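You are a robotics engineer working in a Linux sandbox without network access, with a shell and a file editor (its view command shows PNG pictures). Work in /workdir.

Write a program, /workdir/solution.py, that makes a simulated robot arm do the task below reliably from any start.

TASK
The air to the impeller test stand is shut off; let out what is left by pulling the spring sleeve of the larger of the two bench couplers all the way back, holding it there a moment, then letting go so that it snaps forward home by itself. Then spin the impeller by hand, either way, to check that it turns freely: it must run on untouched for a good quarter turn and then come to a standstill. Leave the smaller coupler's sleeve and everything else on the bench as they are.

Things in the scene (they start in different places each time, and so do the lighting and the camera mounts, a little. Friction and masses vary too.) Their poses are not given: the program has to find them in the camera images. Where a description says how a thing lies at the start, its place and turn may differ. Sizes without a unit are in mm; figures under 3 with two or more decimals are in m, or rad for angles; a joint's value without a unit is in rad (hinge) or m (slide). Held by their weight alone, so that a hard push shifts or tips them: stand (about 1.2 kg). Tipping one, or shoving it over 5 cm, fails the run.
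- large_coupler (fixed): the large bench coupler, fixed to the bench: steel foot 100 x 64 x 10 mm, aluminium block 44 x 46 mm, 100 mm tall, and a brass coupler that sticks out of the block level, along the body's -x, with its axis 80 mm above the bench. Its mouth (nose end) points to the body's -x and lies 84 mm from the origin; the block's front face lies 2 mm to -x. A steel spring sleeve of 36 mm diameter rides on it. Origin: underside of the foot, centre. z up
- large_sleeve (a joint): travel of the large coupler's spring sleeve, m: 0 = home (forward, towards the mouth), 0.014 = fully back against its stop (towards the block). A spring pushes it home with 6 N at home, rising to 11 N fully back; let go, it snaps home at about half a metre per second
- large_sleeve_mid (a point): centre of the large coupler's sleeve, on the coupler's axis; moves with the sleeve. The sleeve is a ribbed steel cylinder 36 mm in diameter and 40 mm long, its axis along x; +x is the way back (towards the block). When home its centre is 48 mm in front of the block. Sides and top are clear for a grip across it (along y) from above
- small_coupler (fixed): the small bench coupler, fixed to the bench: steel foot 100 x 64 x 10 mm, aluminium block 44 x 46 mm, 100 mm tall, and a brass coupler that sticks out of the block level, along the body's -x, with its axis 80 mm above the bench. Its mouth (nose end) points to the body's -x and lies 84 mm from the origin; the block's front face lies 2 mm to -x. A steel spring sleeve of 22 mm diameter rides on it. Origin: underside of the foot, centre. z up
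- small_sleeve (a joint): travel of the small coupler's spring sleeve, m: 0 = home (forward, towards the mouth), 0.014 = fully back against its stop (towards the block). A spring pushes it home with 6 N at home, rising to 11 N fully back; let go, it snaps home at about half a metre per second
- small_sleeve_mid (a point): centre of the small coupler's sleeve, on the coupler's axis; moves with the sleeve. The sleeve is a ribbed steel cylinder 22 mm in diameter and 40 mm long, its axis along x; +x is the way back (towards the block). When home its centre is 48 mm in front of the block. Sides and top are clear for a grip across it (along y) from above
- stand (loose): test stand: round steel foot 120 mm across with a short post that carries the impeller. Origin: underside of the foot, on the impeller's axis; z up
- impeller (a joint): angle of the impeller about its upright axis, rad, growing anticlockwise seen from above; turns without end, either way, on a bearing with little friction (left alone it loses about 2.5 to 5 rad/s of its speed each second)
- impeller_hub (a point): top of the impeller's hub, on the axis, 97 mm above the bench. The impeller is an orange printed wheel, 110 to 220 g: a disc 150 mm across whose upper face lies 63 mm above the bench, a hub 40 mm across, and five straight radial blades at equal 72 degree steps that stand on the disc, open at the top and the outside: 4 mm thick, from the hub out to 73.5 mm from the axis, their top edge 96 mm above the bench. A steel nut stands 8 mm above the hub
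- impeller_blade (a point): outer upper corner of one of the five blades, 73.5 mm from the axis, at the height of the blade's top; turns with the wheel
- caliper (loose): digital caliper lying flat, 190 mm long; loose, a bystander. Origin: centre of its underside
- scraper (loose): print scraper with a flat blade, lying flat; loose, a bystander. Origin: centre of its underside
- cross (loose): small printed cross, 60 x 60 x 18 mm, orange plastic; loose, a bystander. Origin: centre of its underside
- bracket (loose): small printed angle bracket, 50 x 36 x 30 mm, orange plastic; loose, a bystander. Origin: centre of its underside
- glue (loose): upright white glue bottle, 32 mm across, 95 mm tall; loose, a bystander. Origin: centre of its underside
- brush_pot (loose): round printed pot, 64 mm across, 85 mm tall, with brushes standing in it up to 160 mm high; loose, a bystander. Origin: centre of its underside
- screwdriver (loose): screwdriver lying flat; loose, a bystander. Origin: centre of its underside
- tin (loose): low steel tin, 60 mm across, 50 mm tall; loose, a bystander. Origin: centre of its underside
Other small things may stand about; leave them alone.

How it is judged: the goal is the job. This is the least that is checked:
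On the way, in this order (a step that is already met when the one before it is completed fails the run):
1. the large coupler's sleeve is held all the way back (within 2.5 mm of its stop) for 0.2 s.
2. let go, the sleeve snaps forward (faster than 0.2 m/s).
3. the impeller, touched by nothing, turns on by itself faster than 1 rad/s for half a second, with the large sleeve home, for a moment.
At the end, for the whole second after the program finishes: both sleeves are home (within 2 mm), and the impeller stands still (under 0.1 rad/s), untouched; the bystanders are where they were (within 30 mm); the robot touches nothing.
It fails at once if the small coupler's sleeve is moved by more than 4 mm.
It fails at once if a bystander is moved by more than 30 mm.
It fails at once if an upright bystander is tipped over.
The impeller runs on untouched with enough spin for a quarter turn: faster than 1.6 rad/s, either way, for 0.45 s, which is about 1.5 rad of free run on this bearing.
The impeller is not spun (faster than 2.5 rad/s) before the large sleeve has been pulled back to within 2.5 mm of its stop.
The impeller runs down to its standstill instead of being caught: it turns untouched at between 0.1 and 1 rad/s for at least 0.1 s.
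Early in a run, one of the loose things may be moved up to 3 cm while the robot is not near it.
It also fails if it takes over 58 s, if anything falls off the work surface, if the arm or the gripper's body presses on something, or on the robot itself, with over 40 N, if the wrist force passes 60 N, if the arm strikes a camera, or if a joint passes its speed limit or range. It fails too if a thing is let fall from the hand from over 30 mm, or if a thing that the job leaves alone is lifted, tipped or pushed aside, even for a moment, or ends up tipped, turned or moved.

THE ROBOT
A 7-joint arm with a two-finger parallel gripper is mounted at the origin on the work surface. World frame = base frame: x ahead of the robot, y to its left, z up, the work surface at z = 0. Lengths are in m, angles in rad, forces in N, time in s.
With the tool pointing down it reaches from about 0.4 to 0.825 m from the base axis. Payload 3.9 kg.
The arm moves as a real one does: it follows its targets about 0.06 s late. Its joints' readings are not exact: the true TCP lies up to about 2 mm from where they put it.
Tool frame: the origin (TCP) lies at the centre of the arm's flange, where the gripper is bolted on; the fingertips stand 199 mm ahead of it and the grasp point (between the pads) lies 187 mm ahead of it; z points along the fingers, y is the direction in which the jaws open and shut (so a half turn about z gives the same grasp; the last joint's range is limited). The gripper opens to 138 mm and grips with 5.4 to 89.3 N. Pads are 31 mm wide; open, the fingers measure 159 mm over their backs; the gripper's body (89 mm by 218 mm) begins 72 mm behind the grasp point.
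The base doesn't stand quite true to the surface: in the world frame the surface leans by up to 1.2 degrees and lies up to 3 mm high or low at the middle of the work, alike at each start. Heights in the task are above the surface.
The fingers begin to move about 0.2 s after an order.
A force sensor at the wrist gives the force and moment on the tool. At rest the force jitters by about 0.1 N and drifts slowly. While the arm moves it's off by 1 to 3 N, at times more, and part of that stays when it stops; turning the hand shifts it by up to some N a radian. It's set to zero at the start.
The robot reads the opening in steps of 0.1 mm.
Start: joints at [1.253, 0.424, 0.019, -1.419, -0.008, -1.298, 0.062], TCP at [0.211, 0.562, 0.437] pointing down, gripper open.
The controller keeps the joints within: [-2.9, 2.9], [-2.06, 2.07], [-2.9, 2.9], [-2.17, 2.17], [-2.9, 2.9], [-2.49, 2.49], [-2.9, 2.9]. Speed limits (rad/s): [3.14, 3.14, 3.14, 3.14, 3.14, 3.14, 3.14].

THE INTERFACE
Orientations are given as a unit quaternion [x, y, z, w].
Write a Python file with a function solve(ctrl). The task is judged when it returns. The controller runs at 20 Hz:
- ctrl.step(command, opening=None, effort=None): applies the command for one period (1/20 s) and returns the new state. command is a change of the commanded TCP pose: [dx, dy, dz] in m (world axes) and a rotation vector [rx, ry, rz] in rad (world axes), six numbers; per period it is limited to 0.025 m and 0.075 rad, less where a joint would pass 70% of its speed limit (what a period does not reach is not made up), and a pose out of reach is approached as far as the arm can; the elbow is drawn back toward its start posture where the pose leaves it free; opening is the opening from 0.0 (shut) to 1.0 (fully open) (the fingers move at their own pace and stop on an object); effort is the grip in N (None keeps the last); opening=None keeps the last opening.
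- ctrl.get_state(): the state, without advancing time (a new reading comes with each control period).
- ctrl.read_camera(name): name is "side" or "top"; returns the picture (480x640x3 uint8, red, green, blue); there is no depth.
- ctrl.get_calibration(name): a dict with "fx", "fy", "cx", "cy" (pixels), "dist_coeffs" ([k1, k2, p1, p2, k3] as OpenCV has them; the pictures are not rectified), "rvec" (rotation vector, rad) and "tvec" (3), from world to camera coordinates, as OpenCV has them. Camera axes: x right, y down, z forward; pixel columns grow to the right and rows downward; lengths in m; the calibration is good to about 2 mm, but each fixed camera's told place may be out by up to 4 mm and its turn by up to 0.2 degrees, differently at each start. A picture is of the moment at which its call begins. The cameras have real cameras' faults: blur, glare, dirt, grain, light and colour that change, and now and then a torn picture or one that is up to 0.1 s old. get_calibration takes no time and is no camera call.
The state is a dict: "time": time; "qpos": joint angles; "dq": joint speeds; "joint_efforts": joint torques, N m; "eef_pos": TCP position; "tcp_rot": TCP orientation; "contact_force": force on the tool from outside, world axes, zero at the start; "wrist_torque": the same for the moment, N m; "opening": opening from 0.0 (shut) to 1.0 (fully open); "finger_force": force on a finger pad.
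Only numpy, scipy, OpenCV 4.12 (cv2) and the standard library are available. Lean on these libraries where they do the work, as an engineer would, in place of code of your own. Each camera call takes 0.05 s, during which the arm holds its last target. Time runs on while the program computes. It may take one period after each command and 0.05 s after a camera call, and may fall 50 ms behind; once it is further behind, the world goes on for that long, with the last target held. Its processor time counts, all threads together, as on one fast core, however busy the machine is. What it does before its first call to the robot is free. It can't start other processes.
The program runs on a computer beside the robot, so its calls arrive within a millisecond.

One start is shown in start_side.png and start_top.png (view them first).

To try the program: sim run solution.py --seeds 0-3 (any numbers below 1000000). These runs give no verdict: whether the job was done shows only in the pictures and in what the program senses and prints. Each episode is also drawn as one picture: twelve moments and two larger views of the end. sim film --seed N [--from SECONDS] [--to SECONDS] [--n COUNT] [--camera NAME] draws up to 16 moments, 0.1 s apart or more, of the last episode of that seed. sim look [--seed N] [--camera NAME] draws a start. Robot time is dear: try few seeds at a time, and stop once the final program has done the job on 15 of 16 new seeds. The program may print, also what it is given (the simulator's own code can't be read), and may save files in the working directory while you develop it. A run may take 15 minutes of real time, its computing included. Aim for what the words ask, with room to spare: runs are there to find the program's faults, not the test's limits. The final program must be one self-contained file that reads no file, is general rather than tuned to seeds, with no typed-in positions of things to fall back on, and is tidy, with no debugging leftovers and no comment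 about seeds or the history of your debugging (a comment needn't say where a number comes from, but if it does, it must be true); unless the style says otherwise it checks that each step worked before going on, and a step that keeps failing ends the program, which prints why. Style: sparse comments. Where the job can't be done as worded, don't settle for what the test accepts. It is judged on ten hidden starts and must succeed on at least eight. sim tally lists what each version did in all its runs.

View /workdir/start_side.png

View /workdir/start_top.png

```bash
cd /workdir; ls -la; sim --help; sim run --help; sim film --help; sim look --help; nproc; python3 -c "import cv2,scipy,numpy;print(cv2.__version__,scipy.__version__,numpy.__version__)"
```

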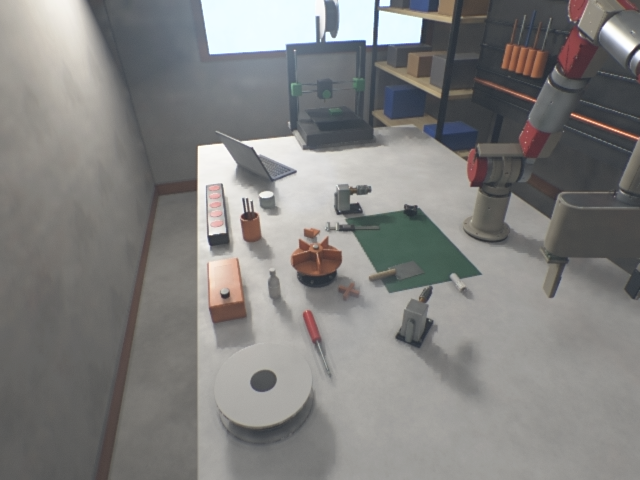

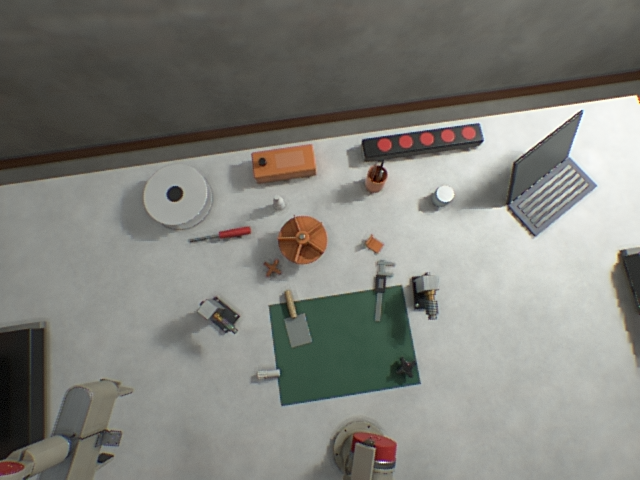

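```text
total 720
drwxr-xr-x  3 agent agent   4096 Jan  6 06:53 .
drwxr-xr-x 23 root  root    4096 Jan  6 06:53 ..
drwxr-xr-x  2 agent agent   4096 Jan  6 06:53 pics
-rw-r--r--  1 agent agent 343275 Jan  1  1970 start_side.png
-rw-r--r--  1 agent agent 380651 Jan  1  1970 start_top.png
usage: sim [-h] {run,look,film,tally} ...

positional arguments:
  {run,look,film,tally}

options:
  -h, --help            show this help message and exit
usage: sim run [-h] [--seeds SEEDS] [--film] program

positional arguments:
  program

options:
  -h, --help     show this help message and exit
  --seeds SEEDS
  --film
usage: sim film [-h] [--seed SEED] [--from START] [--to STOP] [--n N]
                [--camera CAMERA]

options:
  -h, --help       show this help message and exit
  --seed SEED
  --from START
  --to STOP
  --n N
  --camera CAMERA
usage: sim look [-h] [--seed SEED] [--camera CAMERA]

options:
  -h, --help       show this help message and exit
  --seed SEED
  --camera CAMERA
4
4.12.0 1.16.1 2.3.5
```

```bash
cd /workdir; for s in 0 1 2 3; do sim look --seed $s; done; ls -la pics; sim tally; python3 -c "import matplotlib; print(matplotlib.__version__)"; pip list 2>/dev/null
```

```text
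picture: /workdir/pics/look_1.png
picture: /workdir/pics/look_2.png
picture: /workdir/pics/look_3.png
picture: /workdir/pics/look_4.png
total 1412
drwxr-xr-x 2 agent agent   4096 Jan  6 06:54 .
drwxr-xr-x 3 agent agent   4096 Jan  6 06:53 ..
-rw-r--r-- 1 agent agent 356785 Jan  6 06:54 look_1.png
-rw-r--r-- 1 agent agent 340460 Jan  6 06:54 look_2.png
-rw-r--r-- 1 agent agent 358856 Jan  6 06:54 look_3.png
-rw-r--r-- 1 agent agent 372452 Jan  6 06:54 look_4.png
no runs yet
Traceback (most recent call last):
  File "<string>", line 1, in <module>
    import matplotlib; print(matplotlib.__version__)
    ^^^^^^^^^^^^^^^^^
ModuleNotFoundError: No module named 'matplotlib'
```

View /workdir/pics/look_1.png

View /workdir/pics/look_2.png

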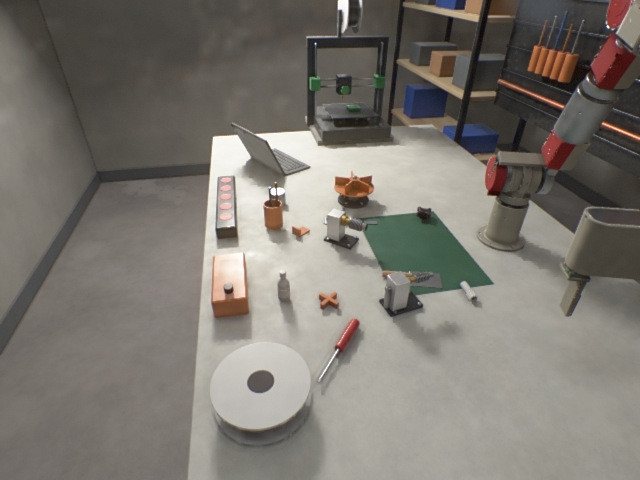

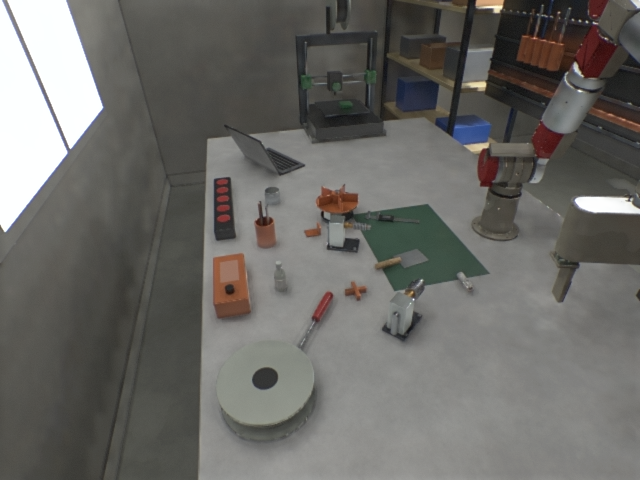

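```bash
cd /workdir; mkdir -p data; cat > collect.py <<'E'
import numpy as np, pickle, time, os
def solve(ctrl):
    d={'cal':{n:ctrl.get_calibration(n) for n in('side','top')},'st':ctrl.get_state()}
    d['img']={n:[] for n in('side','top')}
    for i in range(5):
        for n in('side','top'): d['img'][n].append(ctrl.read_camera(n))
    k=len(os.listdir('/workdir/data'))
    pickle.dump(d,open('/workdir/data/d_%d.pkl'%(time.time()*1000),'wb'))
    print(d['cal'],d['st'])
E
time sim run collect.py --seeds 0-1; ls data
```

```text
seed 0: ran (1.8 s)
  peaks (forces smoothed over 0.04 s; joint_speed as a share of its limit): {'wrist_N': 0.02, 'joint_speed': 0.0}
  printed:
    {'side': {'fx': 392.41, 'fy': 391.91, 'cx': 322.59, 'cy': 239.52, 'dist_coeffs': array([-5.412e-02,  6.110e-02, -9.800e-04, -9.000e-05, -2.060e-02]), 'rvec': array([ 0.25924289,  2.67657865, -1.40842348]), 'tvec': array([ 0.59772907, -0.0042074 ,  1.31504224])}, 'top': {'fx': 392.41, 'fy': 391.91, 'cx': 322.59, 'cy': 239.52, 'dist_coeffs': array([-5.412e-02,  6.110e-02, -9.800e-04, -9.000e-05, -2.060e-02]), 'rvec': array([ 2.09098232, -2.14136203,  0.22873548]), 'tvec': array([0.03537708, 0.61658196, 1.09985506])}} {'time': 0.0, 'qpos': array([ 1.25067612,  0.42434517,  0.0259504 , -1.41977098, -0.00314641,
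           -1.29765603,  0.06349208]), 'dq': array([-0.00228756, -0.00168397, -0.00146185,  0.00137053,  0.0009818 ,
            0.00320132,  0.00033178]), 'joint_efforts': array([-6.44079176e-01, -4.20255218e+01, -1.51745549e+00,  1.94888056e+01,
           -9.75469928e-01, -9.73899958e-02,  1.67002328e-02]), 'eef_pos': array([0.20895197, 0.56272946, 0.43665586]), 'tcp_rot': array([ 0.82201721,  0.56944979, -0.00239221, -0.00298705]), 'contact_force': array([0., 0., 0.]), 'wrist_torque': array([-0.00264676, -0.00171202, -0.00398115]), 'finger_force': 0.0, 'opening': 1.0002762029364733}
seed 1: ran (1.8 s)
  peaks (forces smoothed over 0.04 s; joint_speed as a share of its limit): {'wrist_N': 0.02, 'joint_speed': 0.0}
  printed:
    {'side': {'fx': 392.41, 'fy': 391.91, 'cx': 322.59, 'cy': 239.52, 'dist_coeffs': array([-5.412e-02,  6.110e-02, -9.800e-04, -9.000e-05, -2.060e-02]), 'rvec': array([ 0.32375523,  2.69162569, -1.40735422]), 'tvec': array([ 0.58927439, -0.03919185,  1.33630033])}, 'top': {'fx': 392.41, 'fy': 391.91, 'cx': 322.59, 'cy': 239.52, 'dist_coeffs': array([-5.412e-02,  6.110e-02, -9.800e-04, -9.000e-05, -2.060e-02]), 'rvec': array([ 2.06689123, -2.15235912,  0.23187222]), 'tvec': array([0.05822706, 0.614115  , 1.12026149])}} {'time': 0.0, 'qpos': array([ 1.25067736,  0.42434631,  0.02594867, -1.41977222, -0.00314606,
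           -1.29765274,  0.06348962]), 'dq': array([-0.00197641, -0.00089376,  0.00259771,  0.00321128,  0.00124889,
            0.0015862 ,  0.00094138]), 'joint_efforts': array([-6.43252679e-01, -4.20193719e+01, -1.51449900e+00,  1.94961264e+01,
           -9.69991656e-01, -9.50279949e-02,  1.66039416e-02]), 'eef_pos': array([0.20895205, 0.56272972, 0.43665474]), 'tcp_rot': array([ 0.82201663,  0.56945062, -0.00239175, -0.0029872 ]), 'contact_force': array([0., 0., 0.]), 'wrist_torque': array([ 0.00392863, -0.00898854,  0.00265935]), 'finger_force': 0.0, 'opening': 1.0002762029364733}
2 run
d_1799218469434.pkl
d_1799218469736.pkl

real	0m5.613s
user	0m0.038s
sys	0m0.004s
```

```bash
cd /workdir; sim run collect.py --seeds 2-11 >/dev/null; i=0; for f in $(ls data/d_*); do mv $f data/s$i.pkl; i=$((i+1)); done; ls data
cat > v.py <<'E'
import pickle,cv2,numpy as np
T=[];S=[]
for i in range(12):
    d=pickle.load(open(f'data/s{i}.pkl','rb'))
    t=np.median(d['img']['top'],0).astype(np.uint8); s=np.median(d['img']['side'],0).astype(np.uint8)
    T.append(cv2.resize(t[150:400,150:500],None,fx=2,fy=2,interpolation=cv2.INTER_CUBIC));S.append(cv2.resize(s[140:390,180:530],None,fx=2,fy=2,interpolation=cv2.INTER_CUBIC))
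    for n in('top','side'):
        c=d['cal'][n];R=cv2.Rodrigues(c['rvec'])[0];print(i,n,-R.T@c['tvec'],end='')
    print()
for k in range(2):
  for nm,A in(('T',T),('S',S)):
    cv2.imwrite(f'pics/{nm}{k}.png',np.vstack([np.hstack(A[6*k+2*j:6*k+2*j+2]) for j in range(3)])[...,::-1])
E
python3 v.py
```

View /workdir/pics/T0.png

View /workdir/pics/T1.png

View /workdir/pics/S0.png

```text
s0.pkl
s1.pkl
s10.pkl
s11.pkl
s2.pkl
s3.pkl
s4.pkl
s5.pkl
s6.pkl
s7.pkl
s8.pkl
s9.pkl
0 top [0.37850817 0.03352963 1.20279397]0 side [0.81268205 0.94428599 0.73109897]
1 top [0.36347452 0.04353339 1.22535895]1 side [0.81219222 0.95893907 0.74515673]
2 top [0.38641284 0.04455867 1.22975901]2 side [0.79227316 0.96622031 0.73066942]
3 top [0.37315047 0.06146988 1.22828673]3 side [0.80791124 0.9618144  0.76653646]
4 top [0.36412022 0.03075641 1.22972736]4 side [0.82791707 0.93260477 0.75986193]
5 top [0.37238979 0.05595756 1.21660501]5 side [0.79631743 0.95585994 0.74951672]
6 top [0.40044073 0.02946947 1.21780293]6 side [0.81365416 0.94306746 0.74279577]
7 top [0.36077448 0.03502768 1.20892672]7 side [0.79472974 0.93907095 0.75035704]
8 top [0.39443343 0.05355615 1.21947666]8 side [0.82783176 0.9473513  0.7682768 ]
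9 top [0.37153561 0.04240485 1.2290749 ]9 side [0.82616593 0.96036677 0.75430291]
10 top [0.39909064 0.0357432  1.23530149]10 side [0.82990864 0.96172249 0.76863205]
11 top [0.37048783 0.03616442 1.23515602]11 side [0.81871559 0.94272633 0.77148726]
```

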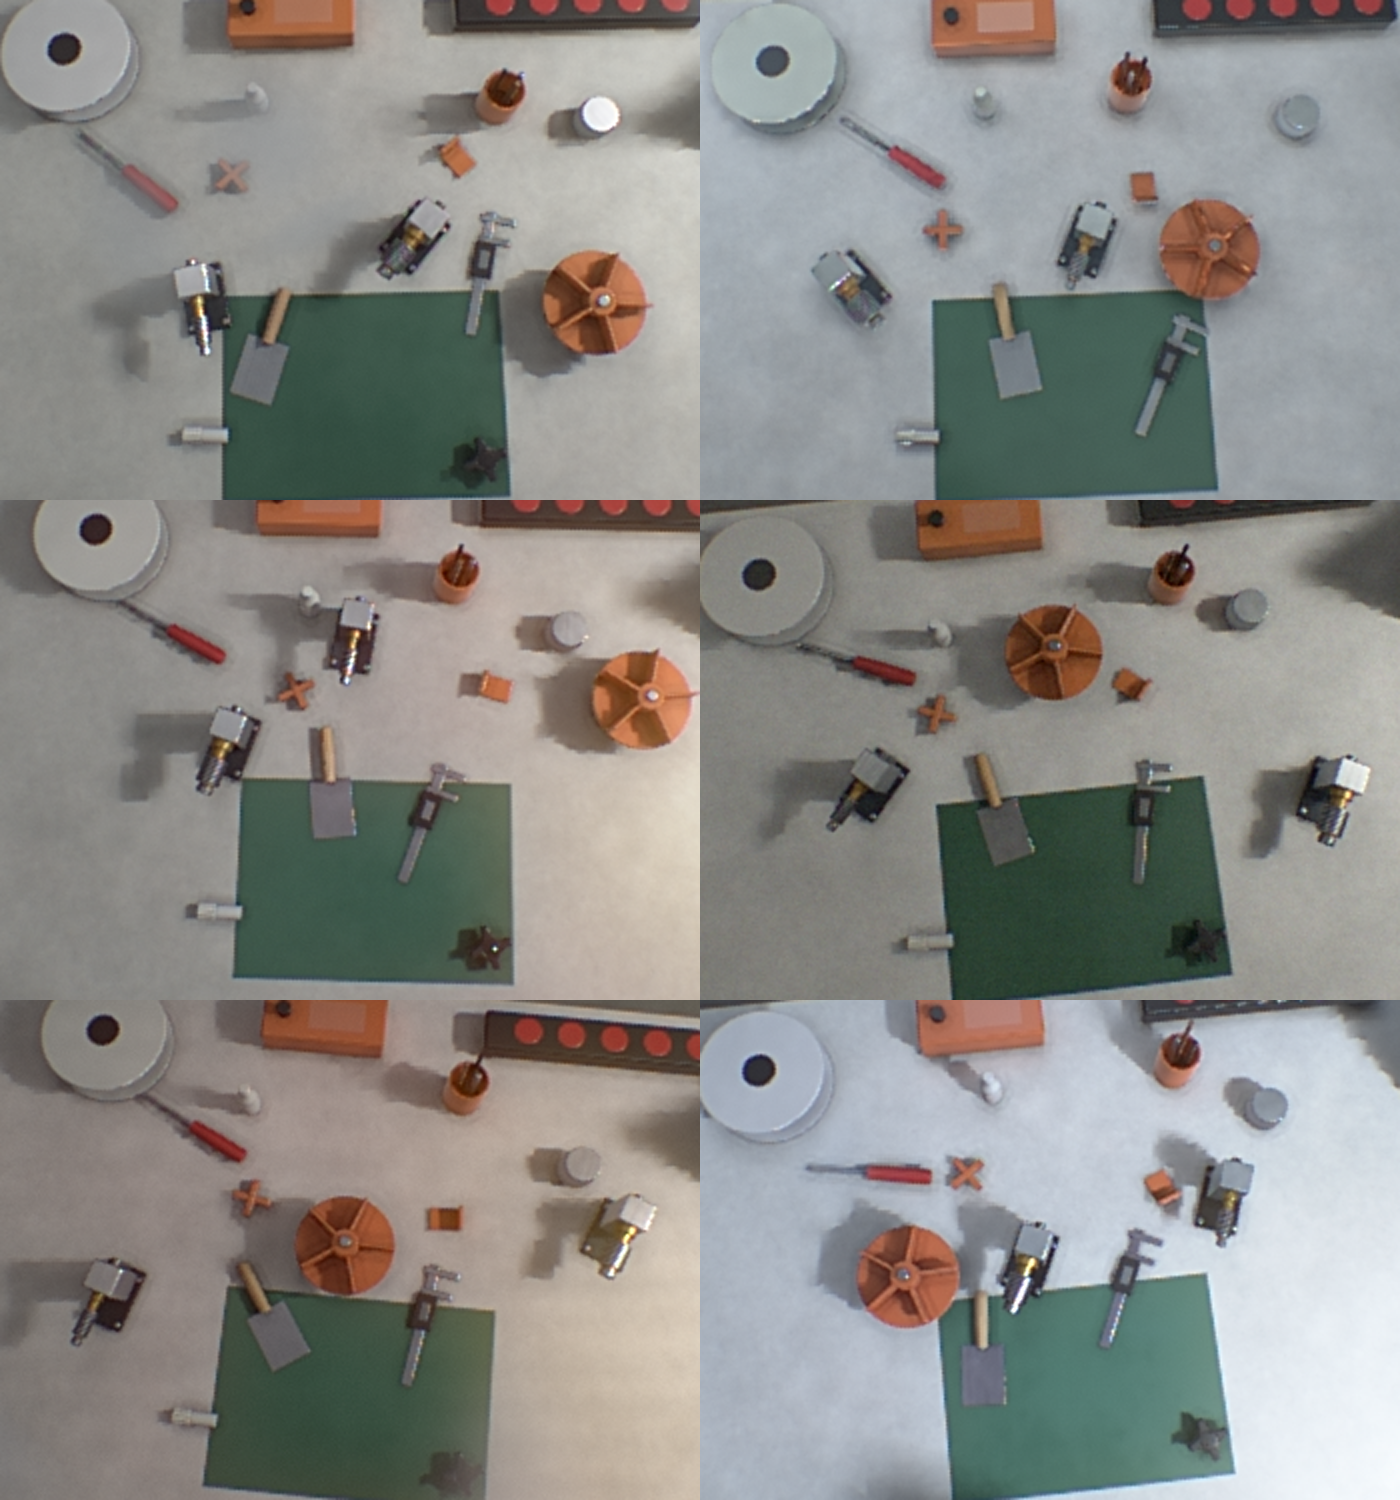

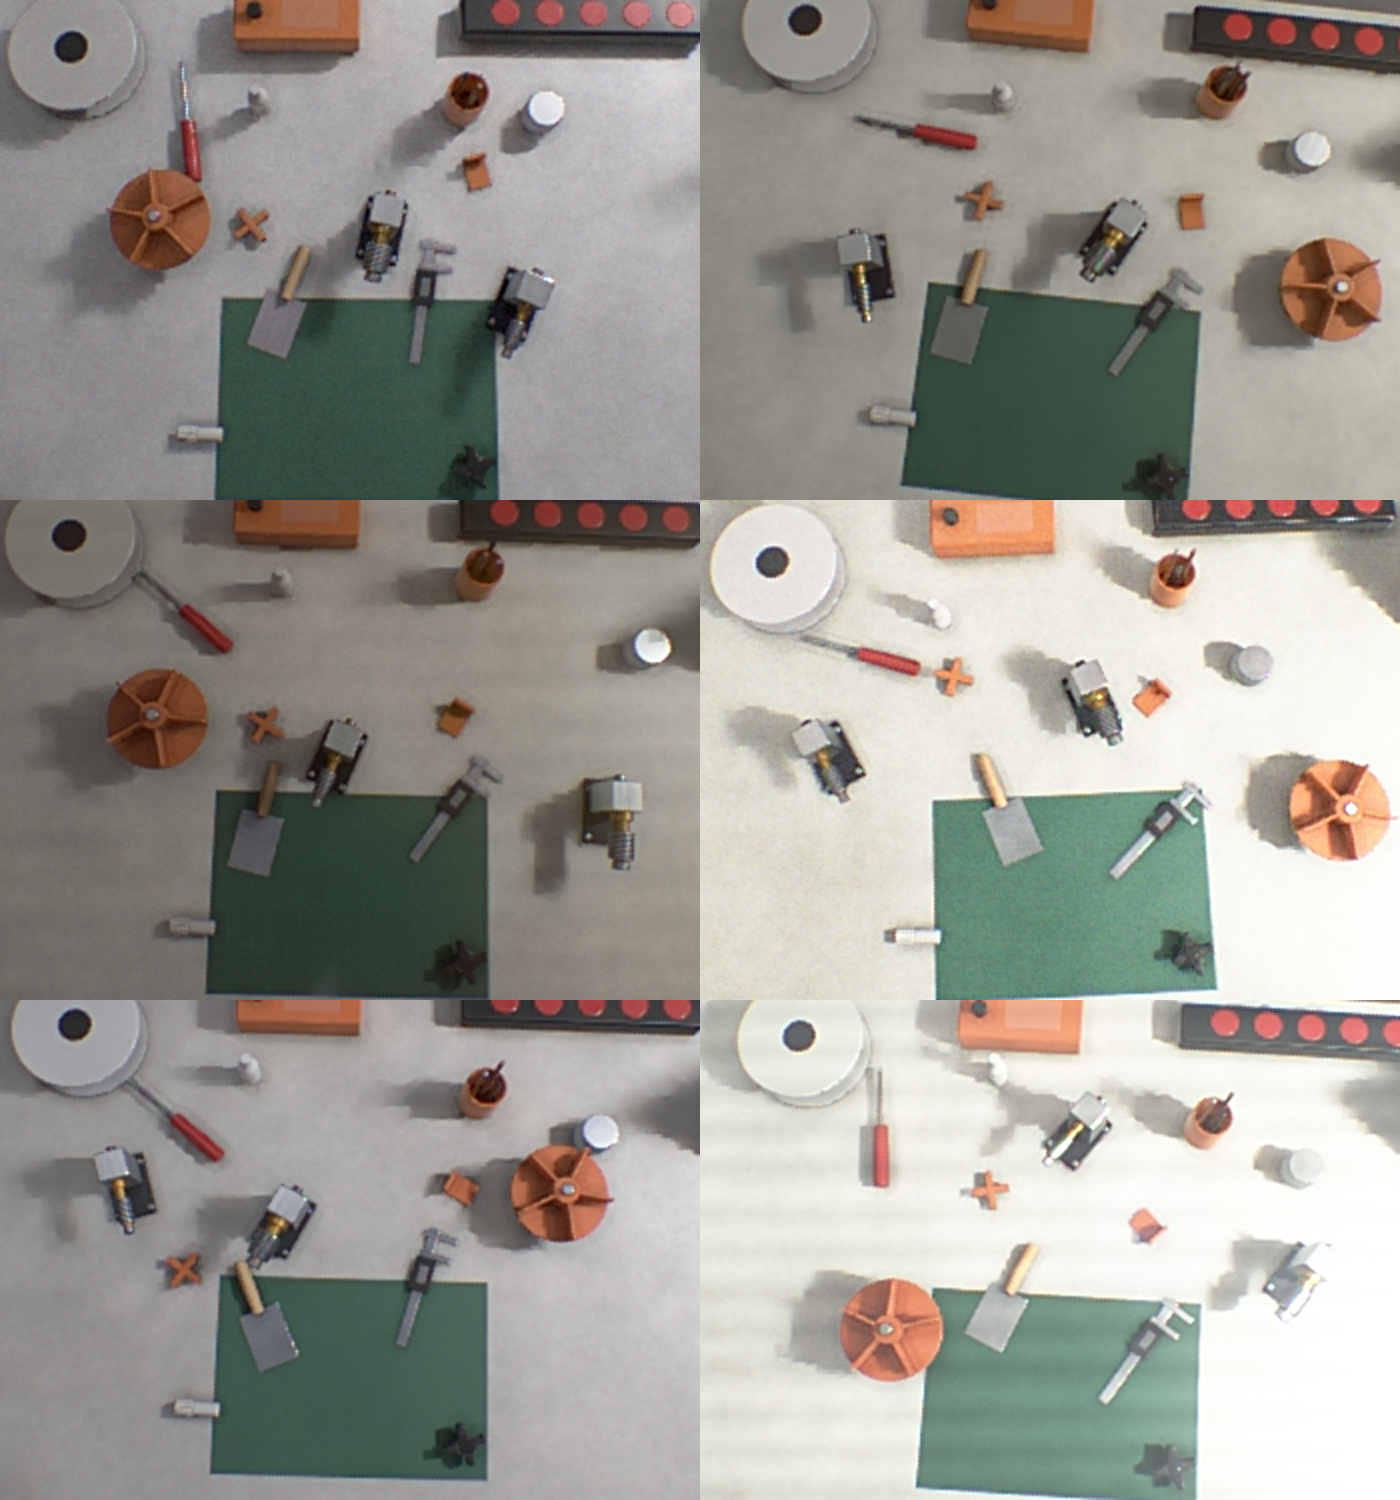

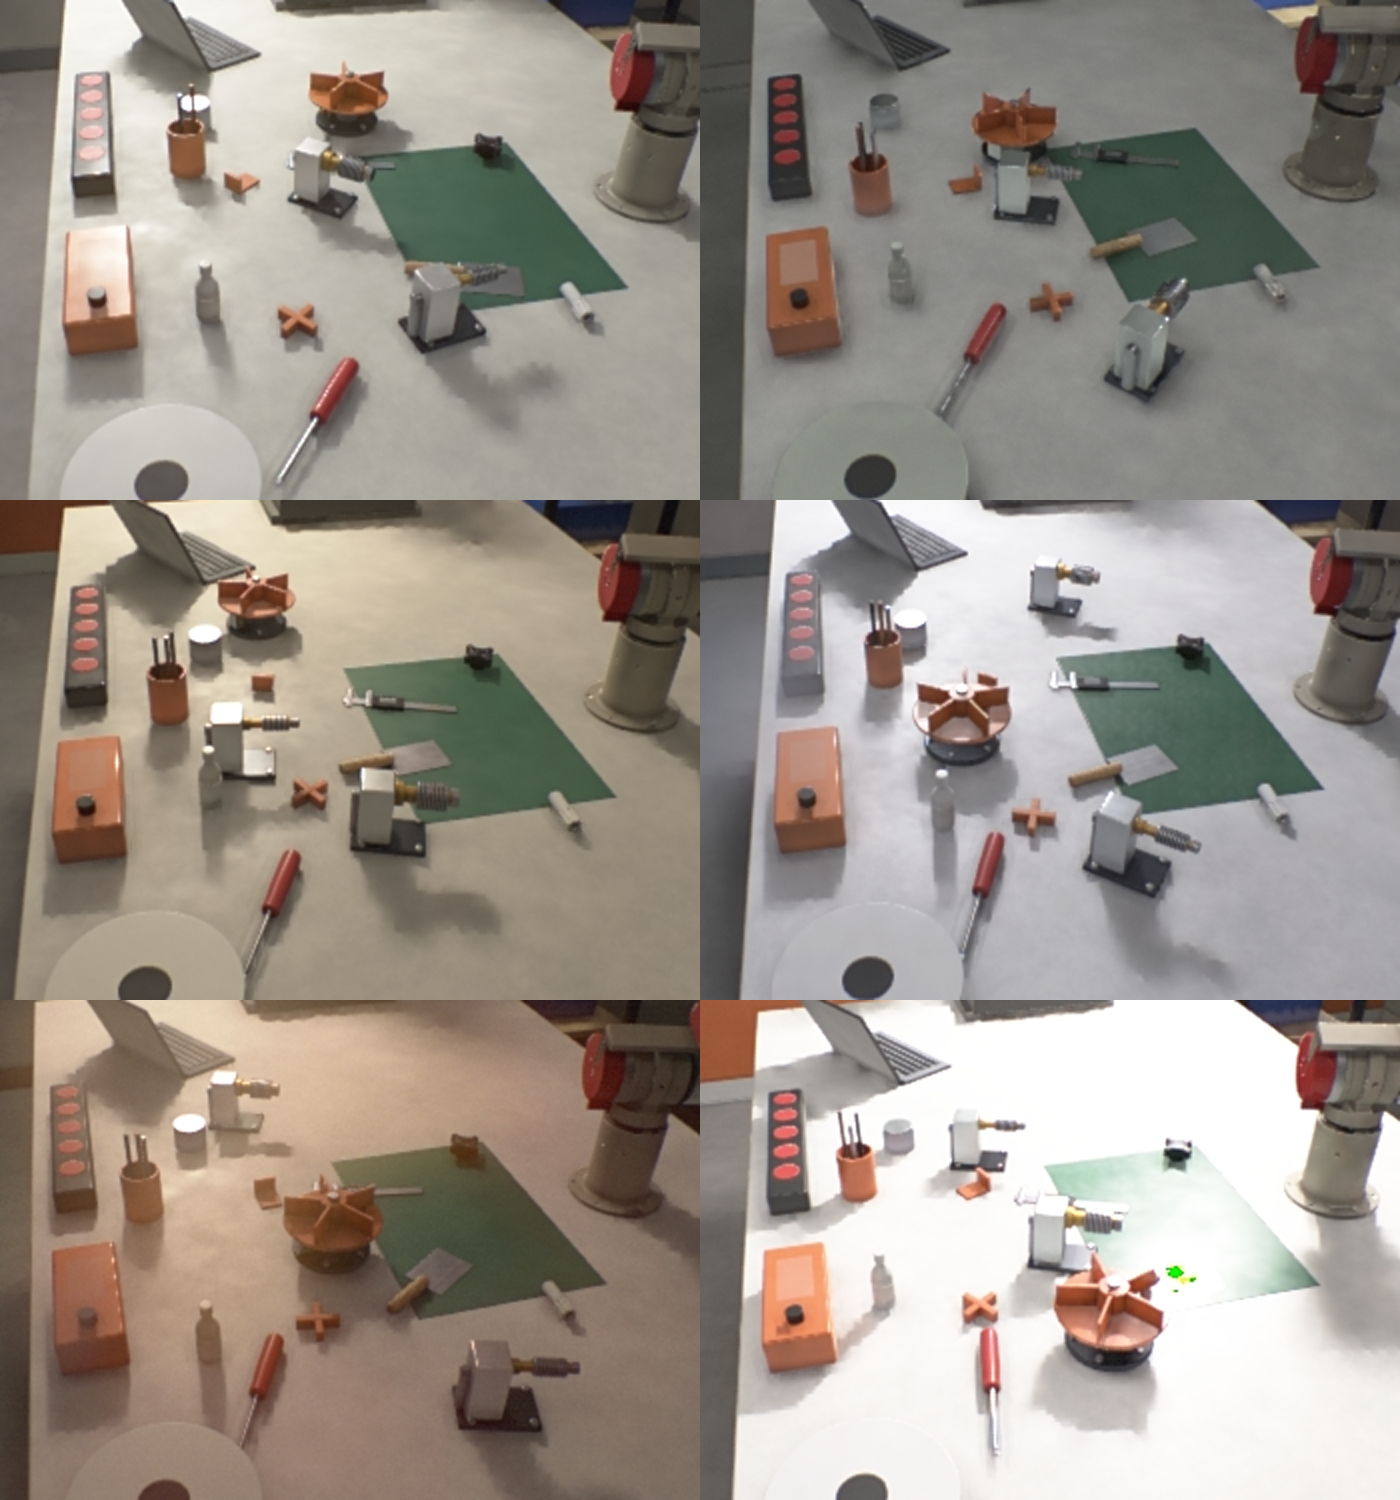

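```bash
cd /workdir; cat > v2.py <<'E'
import pickle,cv2,numpy as np
L=[(2,'side',(375,305)),(2,'side',(300,260)),(0,'side',(402,292)),(1,'side',(403,310)),(3,'side',(400,312)),(4,'side',(435,332)),(3,'top',(468,298)),(3,'top',(232,292)),(7,'top',(232,285)),(7,'top',(358,268)),(3,'top',(327,226)),(3,'side',(311,247))]
o=[]
for i,n,(u,v) in L:
    d=pickle.load(open(f'data/s{i}.pkl','rb'))
    t=np.mean(d['img'][n],0)
    c=t[v-36:v+36,u-36:u+36]; c=np.clip(c*230/np.percentile(c,99),0,255).astype(np.uint8)
    o.append(cv2.resize(c,None,fx=6,fy=6,interpolation=cv2.INTER_CUBIC))
cv2.imwrite('pics/z.png',np.vstack([np.hstack(o[4*j:4*j+4]) for j in range(3)])[...,::-1])
E
python3 v2.py
```

View /workdir/pics/z.png

View /workdir/pics/S1.png

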